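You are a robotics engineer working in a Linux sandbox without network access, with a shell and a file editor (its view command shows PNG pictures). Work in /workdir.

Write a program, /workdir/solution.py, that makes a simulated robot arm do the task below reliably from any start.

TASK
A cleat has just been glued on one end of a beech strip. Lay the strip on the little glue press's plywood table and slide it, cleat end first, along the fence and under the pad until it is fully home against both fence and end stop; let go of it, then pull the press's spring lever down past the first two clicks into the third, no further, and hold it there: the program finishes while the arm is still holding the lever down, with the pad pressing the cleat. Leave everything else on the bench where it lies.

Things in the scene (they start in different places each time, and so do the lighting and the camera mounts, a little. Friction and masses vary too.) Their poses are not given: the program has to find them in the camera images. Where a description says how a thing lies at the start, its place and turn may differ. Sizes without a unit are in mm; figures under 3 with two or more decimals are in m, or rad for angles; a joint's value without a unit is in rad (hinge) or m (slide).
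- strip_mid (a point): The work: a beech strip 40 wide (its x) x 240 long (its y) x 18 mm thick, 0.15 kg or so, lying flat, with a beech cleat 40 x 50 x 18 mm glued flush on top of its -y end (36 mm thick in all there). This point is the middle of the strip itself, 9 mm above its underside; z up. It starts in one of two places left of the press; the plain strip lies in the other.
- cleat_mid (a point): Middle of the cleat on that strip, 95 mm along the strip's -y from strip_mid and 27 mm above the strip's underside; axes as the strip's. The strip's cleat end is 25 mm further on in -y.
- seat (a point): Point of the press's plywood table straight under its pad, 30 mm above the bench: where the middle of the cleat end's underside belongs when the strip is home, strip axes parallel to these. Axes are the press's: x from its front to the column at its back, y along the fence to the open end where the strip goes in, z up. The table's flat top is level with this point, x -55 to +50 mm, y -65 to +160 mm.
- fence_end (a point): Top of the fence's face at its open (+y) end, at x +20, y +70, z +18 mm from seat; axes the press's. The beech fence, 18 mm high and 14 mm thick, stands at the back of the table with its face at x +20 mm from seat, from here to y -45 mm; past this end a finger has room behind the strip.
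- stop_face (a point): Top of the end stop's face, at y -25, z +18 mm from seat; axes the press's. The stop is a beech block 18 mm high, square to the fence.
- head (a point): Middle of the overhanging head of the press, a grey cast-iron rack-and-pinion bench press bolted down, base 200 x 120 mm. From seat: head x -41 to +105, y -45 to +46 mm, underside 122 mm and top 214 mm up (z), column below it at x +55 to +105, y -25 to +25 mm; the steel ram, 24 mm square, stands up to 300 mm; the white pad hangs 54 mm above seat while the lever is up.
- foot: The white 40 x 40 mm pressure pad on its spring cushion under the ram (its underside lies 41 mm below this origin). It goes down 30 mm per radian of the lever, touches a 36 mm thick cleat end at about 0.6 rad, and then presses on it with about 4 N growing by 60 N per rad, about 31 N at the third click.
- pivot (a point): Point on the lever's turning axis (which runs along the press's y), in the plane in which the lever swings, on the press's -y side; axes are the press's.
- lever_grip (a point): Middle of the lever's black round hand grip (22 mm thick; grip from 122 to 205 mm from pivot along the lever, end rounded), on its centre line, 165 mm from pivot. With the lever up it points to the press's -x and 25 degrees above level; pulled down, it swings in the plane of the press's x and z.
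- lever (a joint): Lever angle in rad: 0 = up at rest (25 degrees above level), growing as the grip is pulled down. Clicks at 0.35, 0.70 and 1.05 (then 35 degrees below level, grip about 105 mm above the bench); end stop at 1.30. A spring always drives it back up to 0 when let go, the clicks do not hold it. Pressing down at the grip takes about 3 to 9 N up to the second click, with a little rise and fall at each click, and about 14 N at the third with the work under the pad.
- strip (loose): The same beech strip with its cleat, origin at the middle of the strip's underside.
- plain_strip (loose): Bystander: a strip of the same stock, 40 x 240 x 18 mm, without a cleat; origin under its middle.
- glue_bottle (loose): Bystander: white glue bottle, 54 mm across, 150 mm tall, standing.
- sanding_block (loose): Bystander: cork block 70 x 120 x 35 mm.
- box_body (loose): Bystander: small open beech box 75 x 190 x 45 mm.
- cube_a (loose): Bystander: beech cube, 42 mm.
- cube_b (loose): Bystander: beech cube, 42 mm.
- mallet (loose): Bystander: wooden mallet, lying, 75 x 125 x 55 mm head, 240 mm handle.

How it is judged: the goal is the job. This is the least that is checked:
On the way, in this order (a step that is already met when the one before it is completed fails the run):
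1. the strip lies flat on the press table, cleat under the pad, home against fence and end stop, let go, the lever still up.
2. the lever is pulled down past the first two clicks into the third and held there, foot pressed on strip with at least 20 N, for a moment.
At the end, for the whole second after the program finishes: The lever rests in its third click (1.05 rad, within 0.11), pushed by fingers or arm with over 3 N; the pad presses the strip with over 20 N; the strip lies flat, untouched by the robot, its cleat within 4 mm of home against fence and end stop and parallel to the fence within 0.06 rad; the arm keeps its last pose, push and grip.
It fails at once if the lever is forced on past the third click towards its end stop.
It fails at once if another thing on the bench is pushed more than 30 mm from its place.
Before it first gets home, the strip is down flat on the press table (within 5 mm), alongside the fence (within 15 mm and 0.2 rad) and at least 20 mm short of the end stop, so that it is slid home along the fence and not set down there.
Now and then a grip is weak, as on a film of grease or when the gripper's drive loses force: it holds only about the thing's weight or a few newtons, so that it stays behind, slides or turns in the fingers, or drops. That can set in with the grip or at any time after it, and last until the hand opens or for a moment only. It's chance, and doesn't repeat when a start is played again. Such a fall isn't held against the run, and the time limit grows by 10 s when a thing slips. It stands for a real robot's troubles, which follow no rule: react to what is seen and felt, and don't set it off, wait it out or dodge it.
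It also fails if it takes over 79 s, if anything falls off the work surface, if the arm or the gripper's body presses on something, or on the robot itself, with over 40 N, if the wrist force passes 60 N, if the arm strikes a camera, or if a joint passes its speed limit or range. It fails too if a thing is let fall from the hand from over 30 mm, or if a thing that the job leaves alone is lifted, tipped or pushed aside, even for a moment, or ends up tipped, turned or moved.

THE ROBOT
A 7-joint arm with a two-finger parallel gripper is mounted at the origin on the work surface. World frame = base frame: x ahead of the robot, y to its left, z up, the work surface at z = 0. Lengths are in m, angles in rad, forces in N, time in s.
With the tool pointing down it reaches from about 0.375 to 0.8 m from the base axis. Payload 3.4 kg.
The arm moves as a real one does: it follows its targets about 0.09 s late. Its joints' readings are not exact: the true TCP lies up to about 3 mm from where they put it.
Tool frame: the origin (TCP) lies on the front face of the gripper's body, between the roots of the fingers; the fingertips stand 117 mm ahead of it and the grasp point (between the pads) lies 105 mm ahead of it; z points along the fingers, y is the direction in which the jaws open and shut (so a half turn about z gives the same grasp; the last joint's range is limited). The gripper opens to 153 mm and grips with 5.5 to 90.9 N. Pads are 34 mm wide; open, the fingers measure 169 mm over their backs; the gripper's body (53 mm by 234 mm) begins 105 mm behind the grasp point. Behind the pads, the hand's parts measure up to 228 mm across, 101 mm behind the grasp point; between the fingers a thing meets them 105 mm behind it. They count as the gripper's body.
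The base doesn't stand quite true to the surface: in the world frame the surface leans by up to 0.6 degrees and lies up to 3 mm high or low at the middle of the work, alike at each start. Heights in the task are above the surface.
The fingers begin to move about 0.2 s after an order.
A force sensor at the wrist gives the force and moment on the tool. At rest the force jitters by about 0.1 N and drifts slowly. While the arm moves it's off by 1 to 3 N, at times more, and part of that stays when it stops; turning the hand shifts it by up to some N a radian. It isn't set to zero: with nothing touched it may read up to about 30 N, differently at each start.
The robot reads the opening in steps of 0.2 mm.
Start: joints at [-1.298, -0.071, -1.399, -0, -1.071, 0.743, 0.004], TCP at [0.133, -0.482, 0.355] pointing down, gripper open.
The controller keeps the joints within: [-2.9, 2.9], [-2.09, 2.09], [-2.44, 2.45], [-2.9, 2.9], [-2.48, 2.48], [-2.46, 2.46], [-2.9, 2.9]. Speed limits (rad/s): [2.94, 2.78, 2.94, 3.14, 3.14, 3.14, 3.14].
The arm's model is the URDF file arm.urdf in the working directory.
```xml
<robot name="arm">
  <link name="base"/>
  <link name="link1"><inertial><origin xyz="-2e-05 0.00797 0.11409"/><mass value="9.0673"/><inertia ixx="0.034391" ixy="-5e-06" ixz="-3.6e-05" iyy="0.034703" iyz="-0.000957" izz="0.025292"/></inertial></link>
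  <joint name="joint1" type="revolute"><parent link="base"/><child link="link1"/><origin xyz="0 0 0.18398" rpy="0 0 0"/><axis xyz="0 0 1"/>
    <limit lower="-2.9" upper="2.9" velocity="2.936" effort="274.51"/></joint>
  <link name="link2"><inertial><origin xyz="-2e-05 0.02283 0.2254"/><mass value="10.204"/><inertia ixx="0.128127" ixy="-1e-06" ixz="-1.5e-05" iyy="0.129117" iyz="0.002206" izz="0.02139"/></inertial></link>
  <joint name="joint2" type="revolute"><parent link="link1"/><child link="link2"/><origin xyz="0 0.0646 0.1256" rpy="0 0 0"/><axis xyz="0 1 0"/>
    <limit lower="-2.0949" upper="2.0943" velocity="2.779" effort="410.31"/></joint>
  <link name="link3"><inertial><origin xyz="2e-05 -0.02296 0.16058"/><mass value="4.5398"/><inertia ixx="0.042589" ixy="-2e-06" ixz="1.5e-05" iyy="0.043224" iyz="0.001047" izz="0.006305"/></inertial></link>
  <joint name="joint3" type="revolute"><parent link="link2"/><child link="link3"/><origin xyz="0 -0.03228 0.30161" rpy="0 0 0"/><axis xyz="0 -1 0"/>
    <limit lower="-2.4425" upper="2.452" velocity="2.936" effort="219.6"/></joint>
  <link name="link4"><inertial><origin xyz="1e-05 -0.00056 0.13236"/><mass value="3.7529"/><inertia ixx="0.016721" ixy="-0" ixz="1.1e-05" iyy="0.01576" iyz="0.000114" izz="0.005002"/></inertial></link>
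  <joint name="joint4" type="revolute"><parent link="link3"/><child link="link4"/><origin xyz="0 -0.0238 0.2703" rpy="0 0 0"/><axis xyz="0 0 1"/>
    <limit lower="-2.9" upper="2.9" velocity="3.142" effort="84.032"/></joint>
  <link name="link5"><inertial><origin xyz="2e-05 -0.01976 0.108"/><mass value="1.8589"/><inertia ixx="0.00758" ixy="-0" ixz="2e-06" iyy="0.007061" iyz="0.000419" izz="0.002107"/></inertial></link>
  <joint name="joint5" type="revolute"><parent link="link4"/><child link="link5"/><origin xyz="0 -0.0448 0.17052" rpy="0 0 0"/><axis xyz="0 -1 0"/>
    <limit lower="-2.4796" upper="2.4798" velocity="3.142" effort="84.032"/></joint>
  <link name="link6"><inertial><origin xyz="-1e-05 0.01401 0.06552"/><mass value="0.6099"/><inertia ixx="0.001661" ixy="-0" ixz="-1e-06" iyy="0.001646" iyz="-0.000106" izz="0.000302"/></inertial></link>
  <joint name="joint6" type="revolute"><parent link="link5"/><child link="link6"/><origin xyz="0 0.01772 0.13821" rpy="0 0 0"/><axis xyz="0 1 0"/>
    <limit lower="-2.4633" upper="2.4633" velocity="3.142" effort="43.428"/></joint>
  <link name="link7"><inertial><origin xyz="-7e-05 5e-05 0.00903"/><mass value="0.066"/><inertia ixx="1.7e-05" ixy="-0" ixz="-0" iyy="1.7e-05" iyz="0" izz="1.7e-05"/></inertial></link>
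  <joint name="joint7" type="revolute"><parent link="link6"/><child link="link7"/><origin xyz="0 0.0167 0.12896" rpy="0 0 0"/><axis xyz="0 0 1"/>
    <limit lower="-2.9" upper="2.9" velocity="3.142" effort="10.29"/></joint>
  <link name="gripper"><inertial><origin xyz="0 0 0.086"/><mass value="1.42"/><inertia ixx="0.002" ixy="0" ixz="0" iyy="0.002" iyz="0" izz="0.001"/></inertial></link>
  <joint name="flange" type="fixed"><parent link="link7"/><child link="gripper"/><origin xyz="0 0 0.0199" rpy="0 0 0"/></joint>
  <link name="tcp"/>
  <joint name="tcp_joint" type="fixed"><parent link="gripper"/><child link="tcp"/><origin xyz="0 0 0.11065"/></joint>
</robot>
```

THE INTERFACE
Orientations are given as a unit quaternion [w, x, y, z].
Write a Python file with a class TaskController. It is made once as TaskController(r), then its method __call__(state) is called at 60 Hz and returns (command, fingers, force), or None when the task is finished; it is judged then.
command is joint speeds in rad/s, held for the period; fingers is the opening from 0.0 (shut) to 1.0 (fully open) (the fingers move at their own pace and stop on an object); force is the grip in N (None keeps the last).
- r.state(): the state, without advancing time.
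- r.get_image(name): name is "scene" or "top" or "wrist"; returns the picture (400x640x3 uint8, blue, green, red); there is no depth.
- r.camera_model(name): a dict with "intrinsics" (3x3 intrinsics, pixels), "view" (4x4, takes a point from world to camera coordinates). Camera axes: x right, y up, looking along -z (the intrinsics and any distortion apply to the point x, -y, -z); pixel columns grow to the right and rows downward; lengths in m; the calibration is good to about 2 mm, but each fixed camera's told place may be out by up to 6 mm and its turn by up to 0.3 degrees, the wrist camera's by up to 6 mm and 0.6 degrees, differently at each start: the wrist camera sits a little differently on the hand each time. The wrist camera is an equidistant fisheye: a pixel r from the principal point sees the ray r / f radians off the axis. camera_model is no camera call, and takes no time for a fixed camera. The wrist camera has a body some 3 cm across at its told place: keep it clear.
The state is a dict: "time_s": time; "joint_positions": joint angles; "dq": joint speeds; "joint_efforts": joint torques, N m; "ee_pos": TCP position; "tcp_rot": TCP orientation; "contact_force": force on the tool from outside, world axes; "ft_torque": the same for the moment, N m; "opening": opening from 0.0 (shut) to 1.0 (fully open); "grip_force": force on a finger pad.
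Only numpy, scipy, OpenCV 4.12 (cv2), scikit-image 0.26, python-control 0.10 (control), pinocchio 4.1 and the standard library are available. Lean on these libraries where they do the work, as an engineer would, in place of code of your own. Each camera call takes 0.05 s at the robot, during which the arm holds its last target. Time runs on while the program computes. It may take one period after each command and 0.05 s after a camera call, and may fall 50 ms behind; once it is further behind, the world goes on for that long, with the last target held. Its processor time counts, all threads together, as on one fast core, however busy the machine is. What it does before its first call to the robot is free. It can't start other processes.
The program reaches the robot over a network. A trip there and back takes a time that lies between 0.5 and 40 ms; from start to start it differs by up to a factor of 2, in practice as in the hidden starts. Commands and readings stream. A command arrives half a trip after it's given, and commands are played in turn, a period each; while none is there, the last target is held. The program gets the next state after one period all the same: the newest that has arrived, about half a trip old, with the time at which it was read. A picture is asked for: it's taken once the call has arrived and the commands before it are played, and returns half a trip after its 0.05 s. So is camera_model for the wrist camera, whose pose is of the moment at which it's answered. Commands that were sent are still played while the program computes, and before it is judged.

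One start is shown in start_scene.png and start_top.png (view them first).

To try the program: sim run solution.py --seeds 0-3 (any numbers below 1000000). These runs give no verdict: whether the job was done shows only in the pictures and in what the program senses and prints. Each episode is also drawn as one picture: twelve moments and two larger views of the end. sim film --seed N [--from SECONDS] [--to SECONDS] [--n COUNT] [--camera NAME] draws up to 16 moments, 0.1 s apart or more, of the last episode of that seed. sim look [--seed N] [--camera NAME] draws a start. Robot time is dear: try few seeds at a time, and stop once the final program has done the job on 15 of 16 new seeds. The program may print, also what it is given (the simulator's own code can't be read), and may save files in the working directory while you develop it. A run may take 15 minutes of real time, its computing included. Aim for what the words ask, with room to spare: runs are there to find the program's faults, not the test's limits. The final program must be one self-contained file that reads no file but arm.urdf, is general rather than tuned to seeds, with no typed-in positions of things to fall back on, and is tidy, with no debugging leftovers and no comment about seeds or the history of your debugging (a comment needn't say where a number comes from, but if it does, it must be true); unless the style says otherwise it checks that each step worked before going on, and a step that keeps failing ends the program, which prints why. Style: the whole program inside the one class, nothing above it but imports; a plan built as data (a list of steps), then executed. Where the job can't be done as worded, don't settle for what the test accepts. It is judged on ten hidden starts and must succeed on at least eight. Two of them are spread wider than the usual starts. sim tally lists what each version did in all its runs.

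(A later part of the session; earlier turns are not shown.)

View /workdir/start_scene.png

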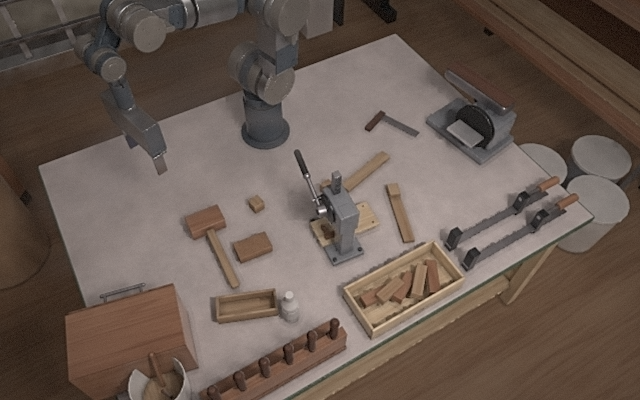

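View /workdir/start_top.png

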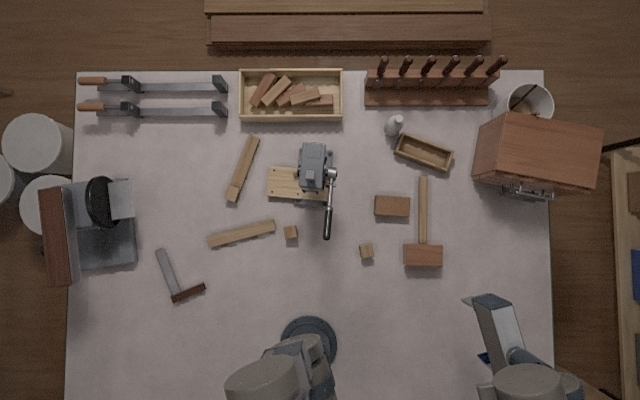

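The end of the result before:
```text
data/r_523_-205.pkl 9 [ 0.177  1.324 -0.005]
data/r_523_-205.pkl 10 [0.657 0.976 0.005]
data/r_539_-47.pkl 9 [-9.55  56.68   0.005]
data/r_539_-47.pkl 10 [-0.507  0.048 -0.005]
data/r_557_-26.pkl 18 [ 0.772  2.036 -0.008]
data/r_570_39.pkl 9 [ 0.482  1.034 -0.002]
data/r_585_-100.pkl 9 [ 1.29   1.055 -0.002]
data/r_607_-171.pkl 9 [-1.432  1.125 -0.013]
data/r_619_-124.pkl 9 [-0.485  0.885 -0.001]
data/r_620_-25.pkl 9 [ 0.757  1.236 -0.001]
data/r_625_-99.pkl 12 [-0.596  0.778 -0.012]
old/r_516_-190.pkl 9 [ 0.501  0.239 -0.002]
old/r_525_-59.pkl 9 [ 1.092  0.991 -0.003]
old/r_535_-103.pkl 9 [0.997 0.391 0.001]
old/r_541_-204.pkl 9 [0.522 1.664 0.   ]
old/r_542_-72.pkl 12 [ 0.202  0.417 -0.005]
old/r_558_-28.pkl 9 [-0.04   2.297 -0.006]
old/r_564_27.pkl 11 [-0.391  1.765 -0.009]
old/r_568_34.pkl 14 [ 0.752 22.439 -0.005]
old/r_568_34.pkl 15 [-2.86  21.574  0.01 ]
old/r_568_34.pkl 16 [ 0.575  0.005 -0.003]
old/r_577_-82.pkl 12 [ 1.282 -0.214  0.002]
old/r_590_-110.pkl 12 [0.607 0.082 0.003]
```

```bash
cd /workdir; md5sum solution.py; sim run solution.py --seeds 200-207
```

```text
f0b7f327b6ec79beb3f203f98e065d1f  solution.py
seed 200: ran (66.93 s, 1.38 s of it while the program computed)
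  peaks (forces smoothed over 0.04 s; joint_speed as a share of its limit): {'wrist_N': 14.25, 'joint_speed': 0.66}
  printed:
    18.2 s, pick: the strip slipped from the fingers
    44.2 s, slide home: the cleat is 59.5 mm from home and 0.001 rad askew
    Strip seated: the cleat is 0.8 mm from home and 0.011 rad askew.
    Lever held: the lever answers with 14 N at 1.05 rad.
seed 201: ran (61.93 s, 0.96 s of it while the program computed)
  peaks (forces smoothed over 0.04 s; joint_speed as a share of its limit): {'wrist_N': 19.41, 'joint_speed': 0.65}
  printed:
    20.0 s, pick: the grip is weak
    Strip seated: the cleat is 0.6 mm from home and 0.001 rad askew.
    Lever held: the lever answers with 13 N at 1.05 rad.
seed 202: ran (47.02 s, 0.45 s of it while the program computed)
  peaks (forces smoothed over 0.04 s; joint_speed as a share of its limit): {'wrist_N': 14.48, 'joint_speed': 0.66}
  printed:
    Strip seated: the cleat is 1.2 mm from home and 0.009 rad askew.
    Lever held: the lever answers with 14 N at 1.05 rad.
seed 203: ran (45.42 s, 0.38 s of it while the program computed)
  peaks (forces smoothed over 0.04 s; joint_speed as a share of its limit): {'wrist_N': 14.39, 'joint_speed': 0.64}
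  printed:
    Strip seated: the cleat is 2.3 mm from home and 0.019 rad askew.
    Lever held: the lever answers with 13 N at 1.05 rad.
seed 204: ran (47.48 s, 0.39 s of it while the program computed)
  peaks (forces smoothed over 0.04 s; joint_speed as a share of its limit): {'wrist_N': 13.96, 'joint_speed': 0.72}
  printed:
    Strip seated: the cleat is 0.8 mm from home and 0.005 rad askew.
    Lever held: the lever answers with 14 N at 1.05 rad.
seed 205: ran (46.75 s, 0.53 s of it while the program computed)
  peaks (forces smoothed over 0.04 s; joint_speed as a share of its limit): {'wrist_N': 14.95, 'joint_speed': 0.65}
  printed:
    Strip seated: the cleat is 1.6 mm from home and 0.001 rad askew.
    Lever held: the lever answers with 13 N at 1.05 rad.
seed 206: ran (56.69 s, 0.84 s of it while the program computed)
  peaks (forces smoothed over 0.04 s; joint_speed as a share of its limit): {'wrist_N': 14.12, 'joint_speed': 0.66}
  printed:
    34.1 s, slide home: the cleat is 60.3 mm from home and 0.005 rad askew
    Strip seated: the cleat is 0.9 mm from home and 0.003 rad askew.
    Lever held: the lever answers with 14 N at 1.05 rad.
seed 207: ran (46.28 s, 0.68 s of it while the program computed)
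  peaks (forces smoothed over 0.04 s; joint_speed as a share of its limit): {'wrist_N': 14.23, 'joint_speed': 0.63}
  printed:
    Strip seated: the cleat is 1.3 mm from home and 0.002 rad askew.
    Lever held: the lever answers with 14 N at 1.05 rad.
seed 200 drawn, picture: /workdir/pics/film_35_200.png
seed 201 drawn, picture: /workdir/pics/film_35_201.png
seed 202 drawn, picture: /workdir/pics/film_35_202.png
seed 203 drawn, picture: /workdir/pics/film_35_203.png
seed 204 drawn, picture: /workdir/pics/film_35_204.png
seed 205 drawn, picture: /workdir/pics/film_35_205.png
seed 206 drawn, picture: /workdir/pics/film_35_206.png
seed 207 drawn, picture: /workdir/pics/film_35_207.png
8 run
```

```bash
cd /workdir; cat > dev/ends.py <<'E'
import sys,glob,cv2,numpy as np
ims=[]
for s in sys.argv[1:]:
    im=cv2.imread(sorted(glob.glob(f'pics/film_*_{s}.png'))[-1]); a=im[:225,:300]
    e=np.hstack([cv2.resize(a[60:200,60:260],(386,270),interpolation=cv2.INTER_CUBIC),im[780:1050,70:400],im[760:1030,730:1070]]); cv2.putText(e,s,(5,20),0,.7,(0,0,255),2); ims.append(e)
cv2.imwrite('m.png',np.vstack([np.hstack(ims[i:i+2]) for i in range(0,len(ims),2)]))
E
python3 dev/ends.py $(seq 200 207)
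```

View /workdir/m.png

View /workdir/pics/film_35_200.png

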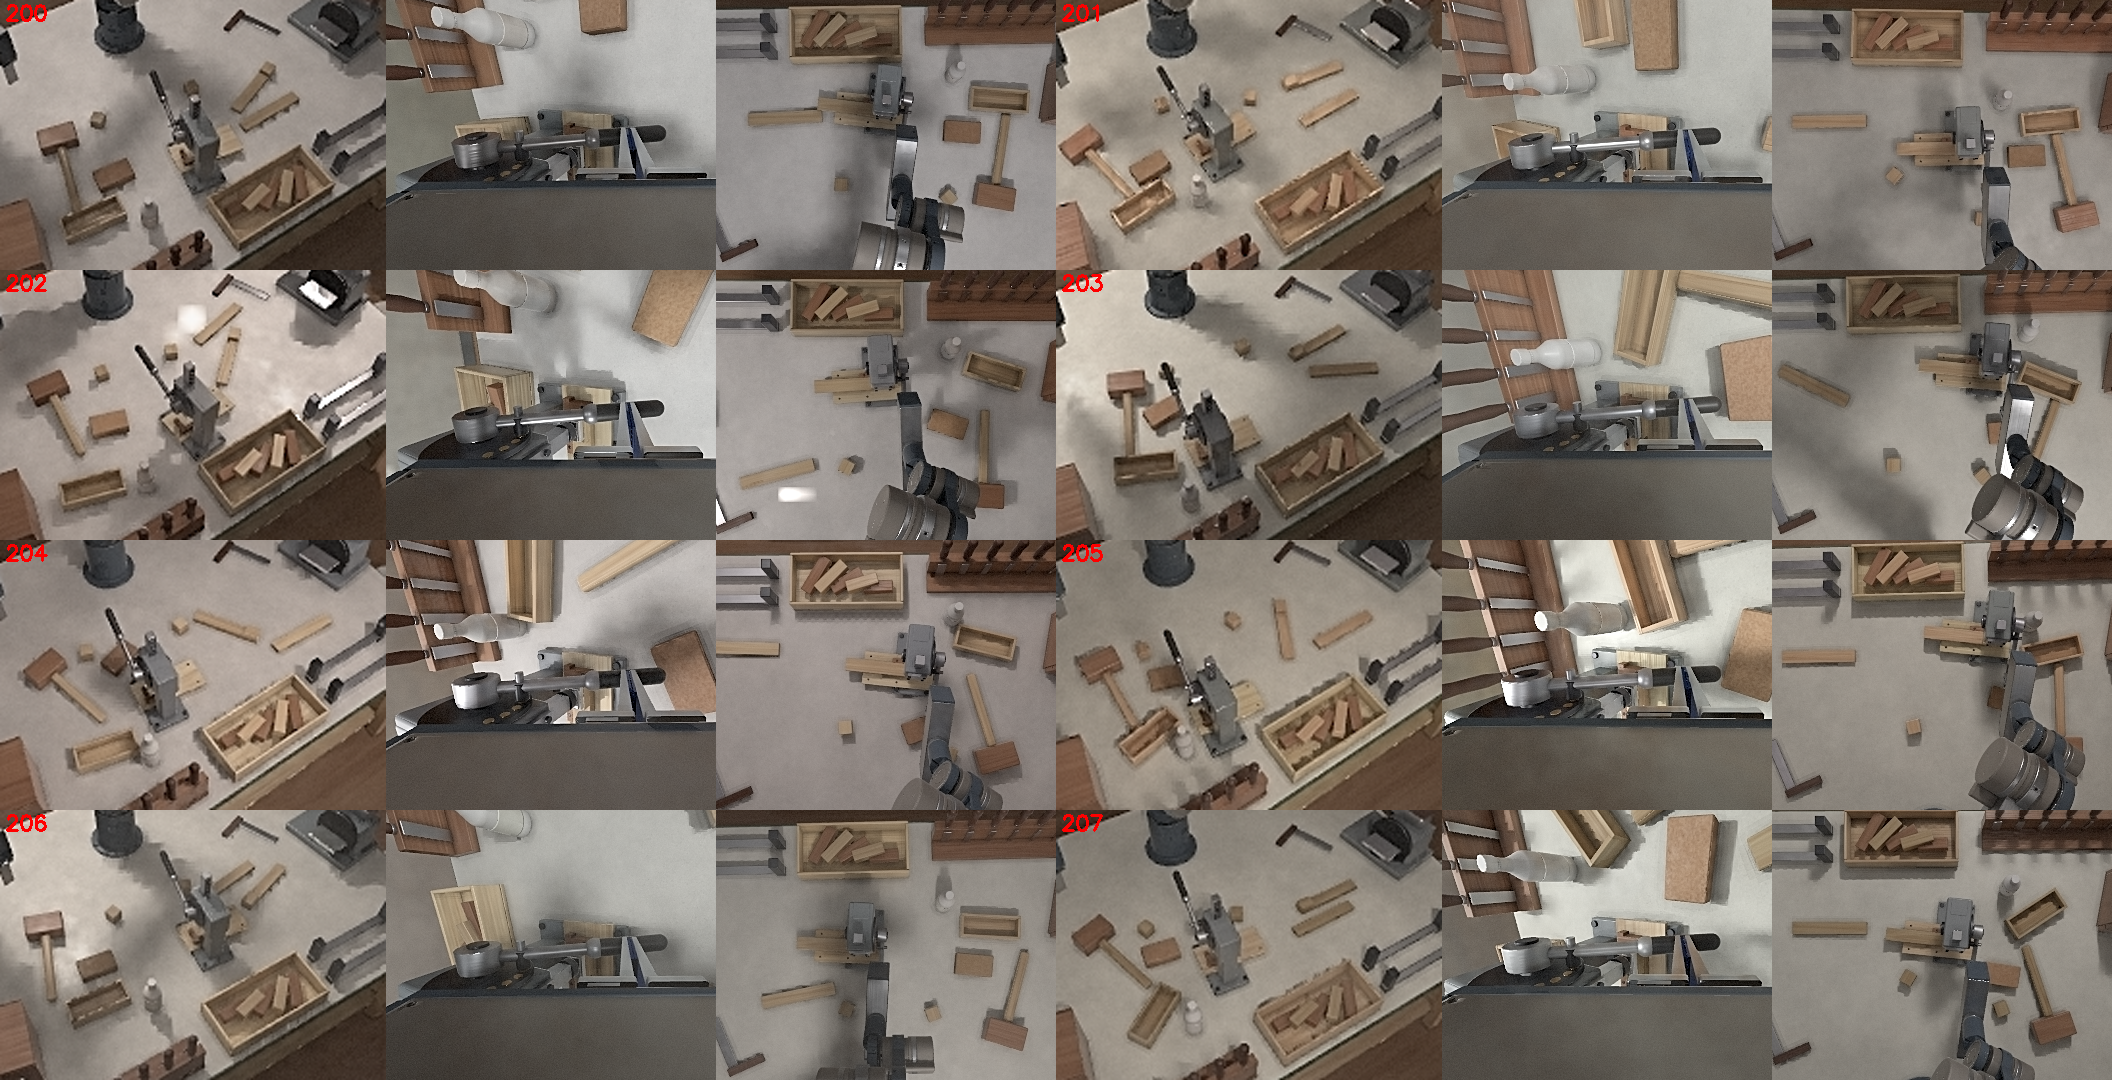

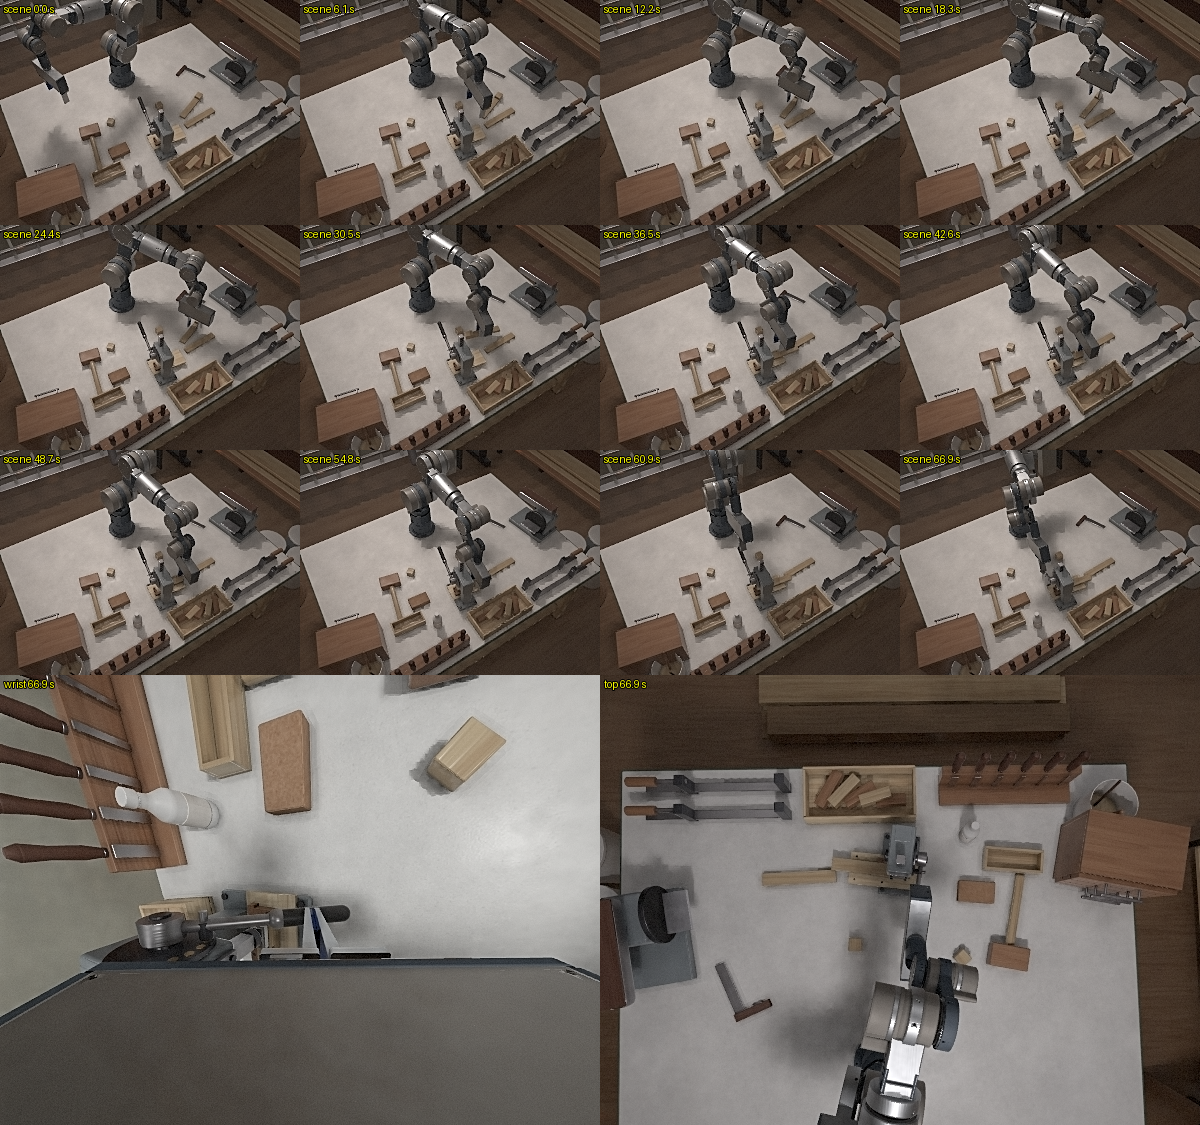

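```bash
cd /workdir; sim run solution.py --seeds 208-215 | grep -v drawn; python3 dev/ends.py $(seq 208 215)
```

View /workdir/m.png

```text
seed 208: ran (46.52 s, 0.62 s of it while the program computed)
  peaks (forces smoothed over 0.04 s; joint_speed as a share of its limit): {'wrist_N': 14.58, 'joint_speed': 0.6}
  printed:
    Strip seated: the cleat is 0.9 mm from home and 0.012 rad askew.
    Lever held: the lever answers with 13 N at 1.05 rad.
seed 209: ran (47.85 s, 0.62 s of it while the program computed)
  peaks (forces smoothed over 0.04 s; joint_speed as a share of its limit): {'wrist_N': 13.72, 'joint_speed': 0.66}
  printed:
    Strip seated: the cleat is 1.3 mm from home and 0.002 rad askew.
    Lever held: the lever answers with 14 N at 1.05 rad.
seed 210: ran (45.28 s, 0.61 s of it while the program computed)
  peaks (forces smoothed over 0.04 s; joint_speed as a share of its limit): {'wrist_N': 14.2, 'joint_speed': 0.66}
  printed:
    Strip seated: the cleat is 1.2 mm from home and 0.002 rad askew.
    Lever held: the lever answers with 13 N at 1.05 rad.
seed 211: ran (49.78 s, 0.57 s of it while the program computed)
  peaks (forces smoothed over 0.04 s; joint_speed as a share of its limit): {'wrist_N': 15.35, 'joint_speed': 0.66}
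  printed:
    Strip seated: the cleat is 0.6 mm from home and 0.005 rad askew.
    Lever held: the lever answers with 14 N at 1.05 rad.
seed 212: ran (51.39 s, 0.77 s of it while the program computed)
  peaks (forces smoothed over 0.04 s; joint_speed as a share of its limit): {'wrist_N': 14.71, 'joint_speed': 0.59}
  printed:
    29.4 s, slide home: the cleat is 53.8 mm from home and 0.007 rad askew
    Strip seated: the cleat is 1.7 mm from home and 0.018 rad askew.
    Lever held: the lever answers with 14 N at 1.05 rad.
seed 213: ran (73.66 s, 1.07 s of it while the program computed)
  peaks (forces smoothed over 0.04 s; joint_speed as a share of its limit): {'wrist_N': 14.41, 'joint_speed': 0.66}
  printed:
    16.7 s, pick: the strip slipped from the fingers
    51.3 s, slide home: the cleat is 45.0 mm from home and 0.001 rad askew
    Strip seated: the cleat is 0.9 mm from home and 0.011 rad askew.
    Lever held: the lever answers with 13 N at 1.05 rad.
seed 214: ran (47.49 s, 0.27 s of it while the program computed)
  peaks (forces smoothed over 0.04 s; joint_speed as a share of its limit): {'wrist_N': 15.3, 'joint_speed': 0.66}
  printed:
    Strip seated: the cleat is 0.8 mm from home and 0.004 rad askew.
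    Lever held: the lever answers with 14 N at 1.05 rad.
seed 215: ran (44.45 s, 0.47 s of it while the program computed)
  peaks (forces smoothed over 0.04 s; joint_speed as a share of its limit): {'wrist_N': 14.95, 'joint_speed': 0.64}
  printed:
    Strip seated: the cleat is 0.7 mm from home and 0.007 rad askew.
    Lever held: the lever answers with 14 N at 1.05 rad.
8 run
```

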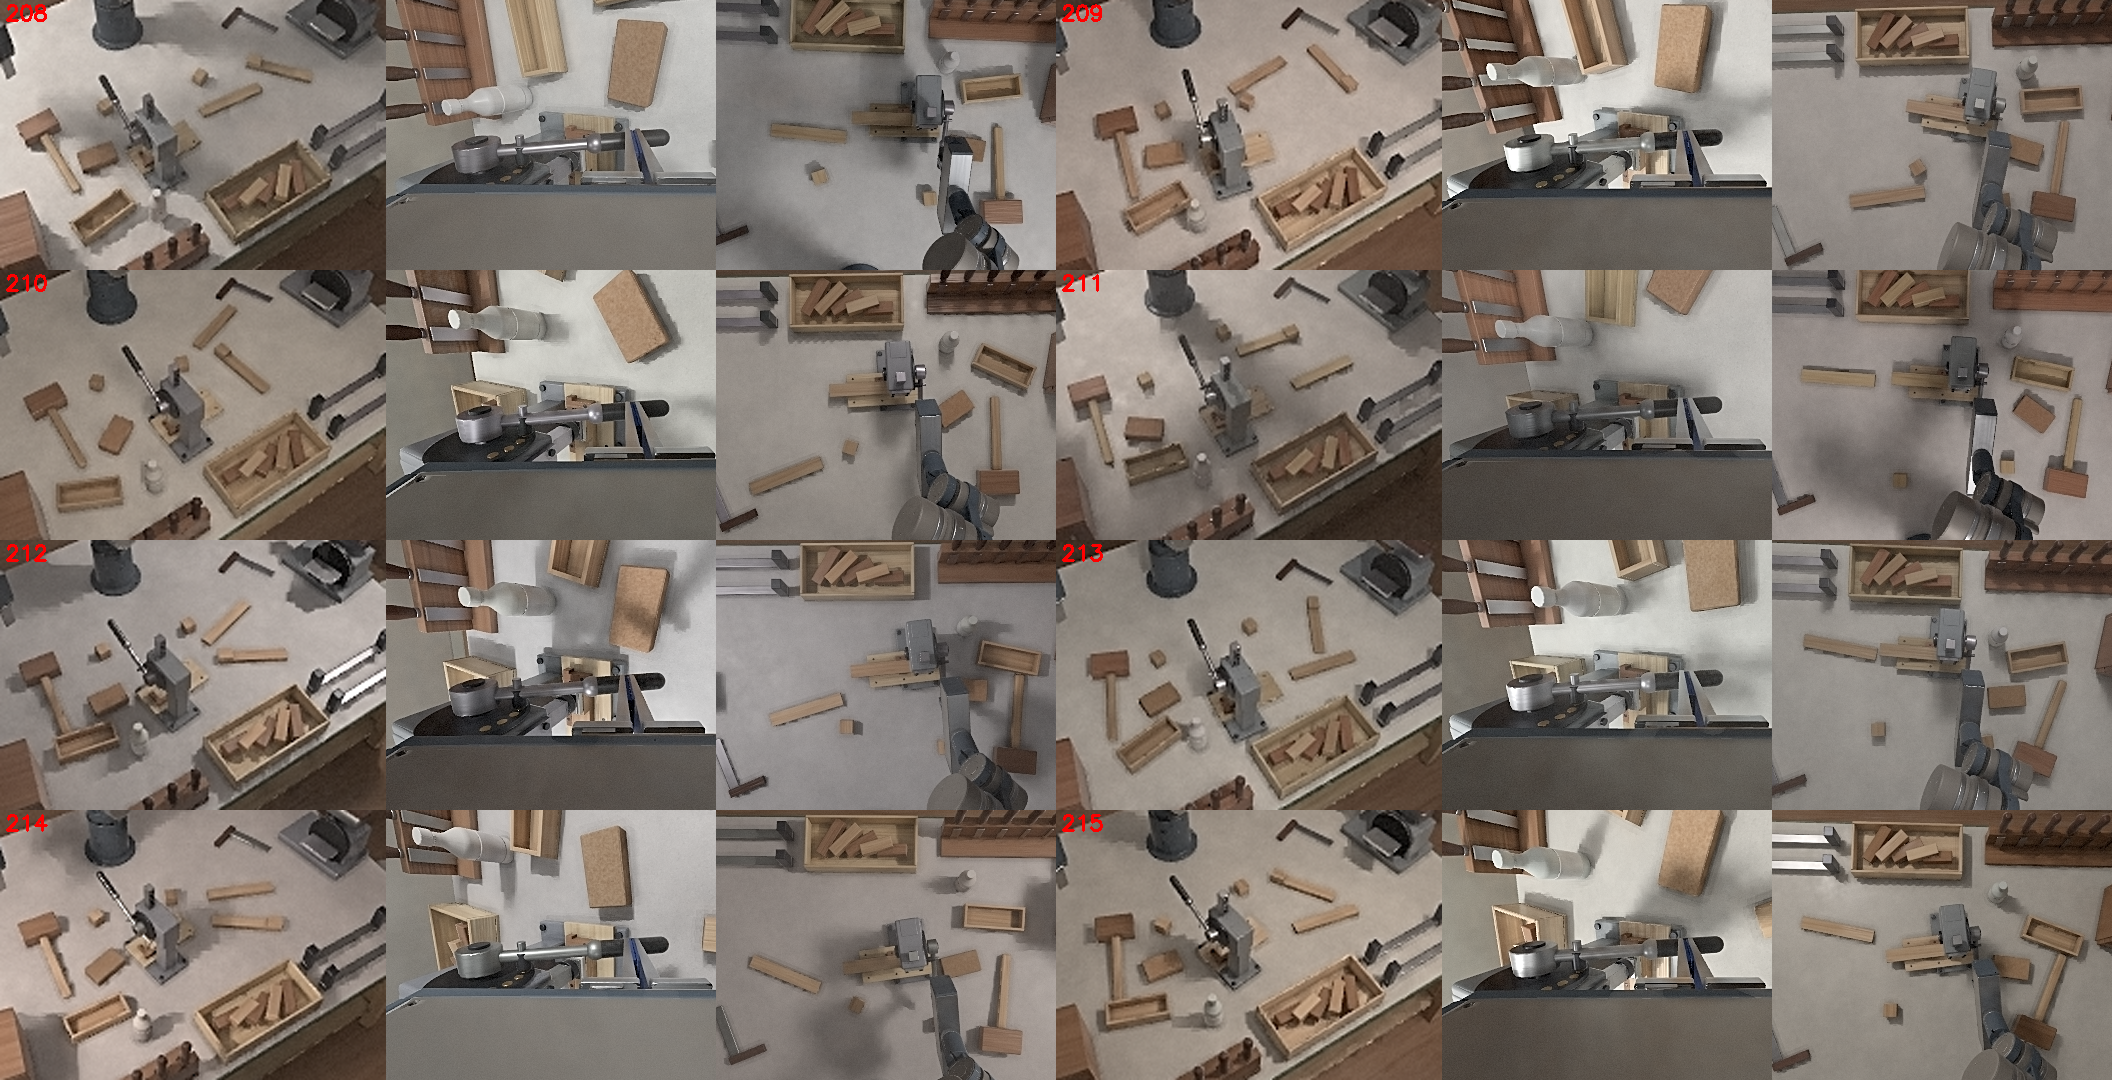

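```bash
cd /workdir; python3 - <<'E'
import glob,cv2,numpy as np
ims=[]
for s in range(200,216):
    im=cv2.imread(sorted(glob.glob(f'pics/film_*_{s}.png'))[-1]); a,b=im[:225,:300],im[450:675,900:1200]
    def w(x): L=np.log(x.astype(np.float32)+4); v=L[...,2]-L[...,0]; return np.clip((v-np.median(v[80:150,50:220]))*900,0,255)
    e=cv2.resize(np.uint8(np.dstack([w(b),w(b),w(a)]))[70:200,65:245],None,fx=2.6,fy=2.6,interpolation=cv2.INTER_CUBIC); cv2.putText(e,str(s),(5,20),0,.7,(0,255,0),2); ims.append(e)
cv2.imwrite('m.png',np.vstack([np.hstack(ims[i:i+4]) for i in range(0,16,4)]))
E
md5sum solution.py; sim tally solution.py; grep -n -i -E "seed|debug|pickle|imwrite" solution.py; wc -l solution.py
```

View /workdir/m.png

```text
f0b7f327b6ec79beb3f203f98e065d1f  solution.py
version 1, dev/p0.py: 1 runs, on seeds 0; peak wrist force 0 N, highest fall 0 mm, largest shift of a thing to be left alone 0 mm
version 2, dev/p1.py: 2 runs, on seeds 0-1; peak wrist force 15 N, highest fall 0 mm, largest shift of a thing to be left alone 0 mm
version 3, dev/dbg.py: 2 runs, on seeds 0-1; peak wrist force 15 N, highest fall 0 mm, largest shift of a thing to be left alone 0 mm
version 4, dev/dbg.py: 3 runs, on seeds 0,2,12; peak wrist force 15 N, highest fall 0 mm, largest shift of a thing to be left alone 0 mm
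version 5, dev/dbg.py: 3 runs, on seeds 15,18,22; peak wrist force 15 N, highest fall 0 mm, largest shift of a thing to be left alone 0 mm
version 6, dev/inj1.py: 2 runs, on seeds 4,7; peak wrist force 22 N, highest fall 53 mm, largest shift of a thing to be left alone 0 mm
version 7, dev/inj5.py: 2 runs, on seeds 9,21; peak wrist force 15 N, highest fall 12 mm, largest shift of a thing to be left alone 6 mm
version 8, dev/dbg.py: 6 runs, on seeds 100-105; peak wrist force 22 N, highest fall 0 mm, largest shift of a thing to be left alone 0 mm
version 9, dev/injw.py: 4 runs, on seeds 14,18,26,103; peak wrist force 16 N, highest fall 42 mm, largest shift of a thing to be left alone 0 mm
version 10, dev/dbg.py: 2 runs, on seeds 14,24; peak wrist force 15 N, highest fall 0 mm, largest shift of a thing to be left alone 0 mm
version 11, solution.py as it stands: 16 runs, on seeds 200-215; peak wrist force 19 N, highest fall 18 mm, largest shift of a thing to be left alone 0 mm
923 solution.py
```

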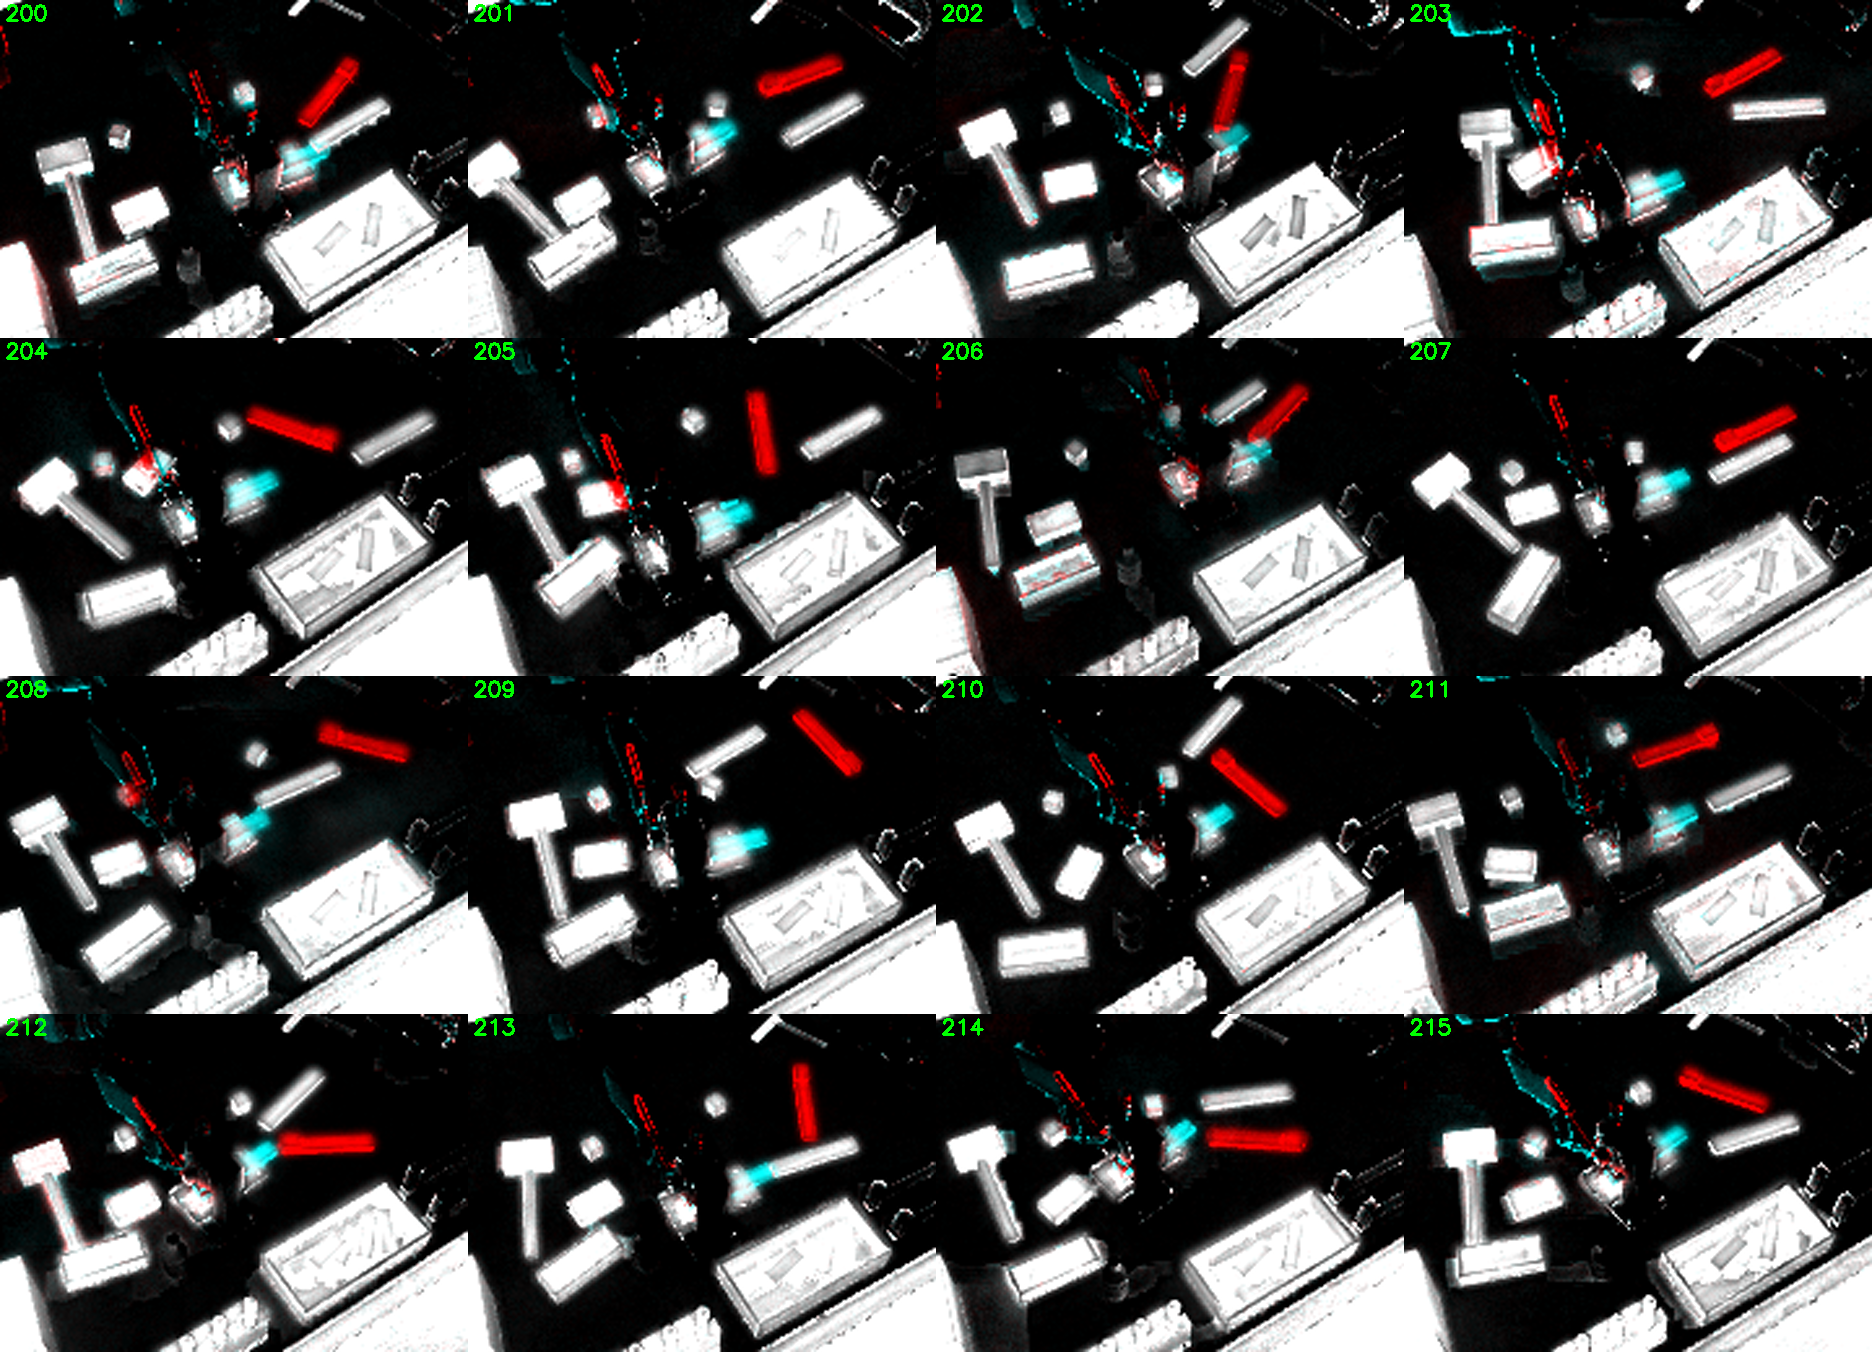

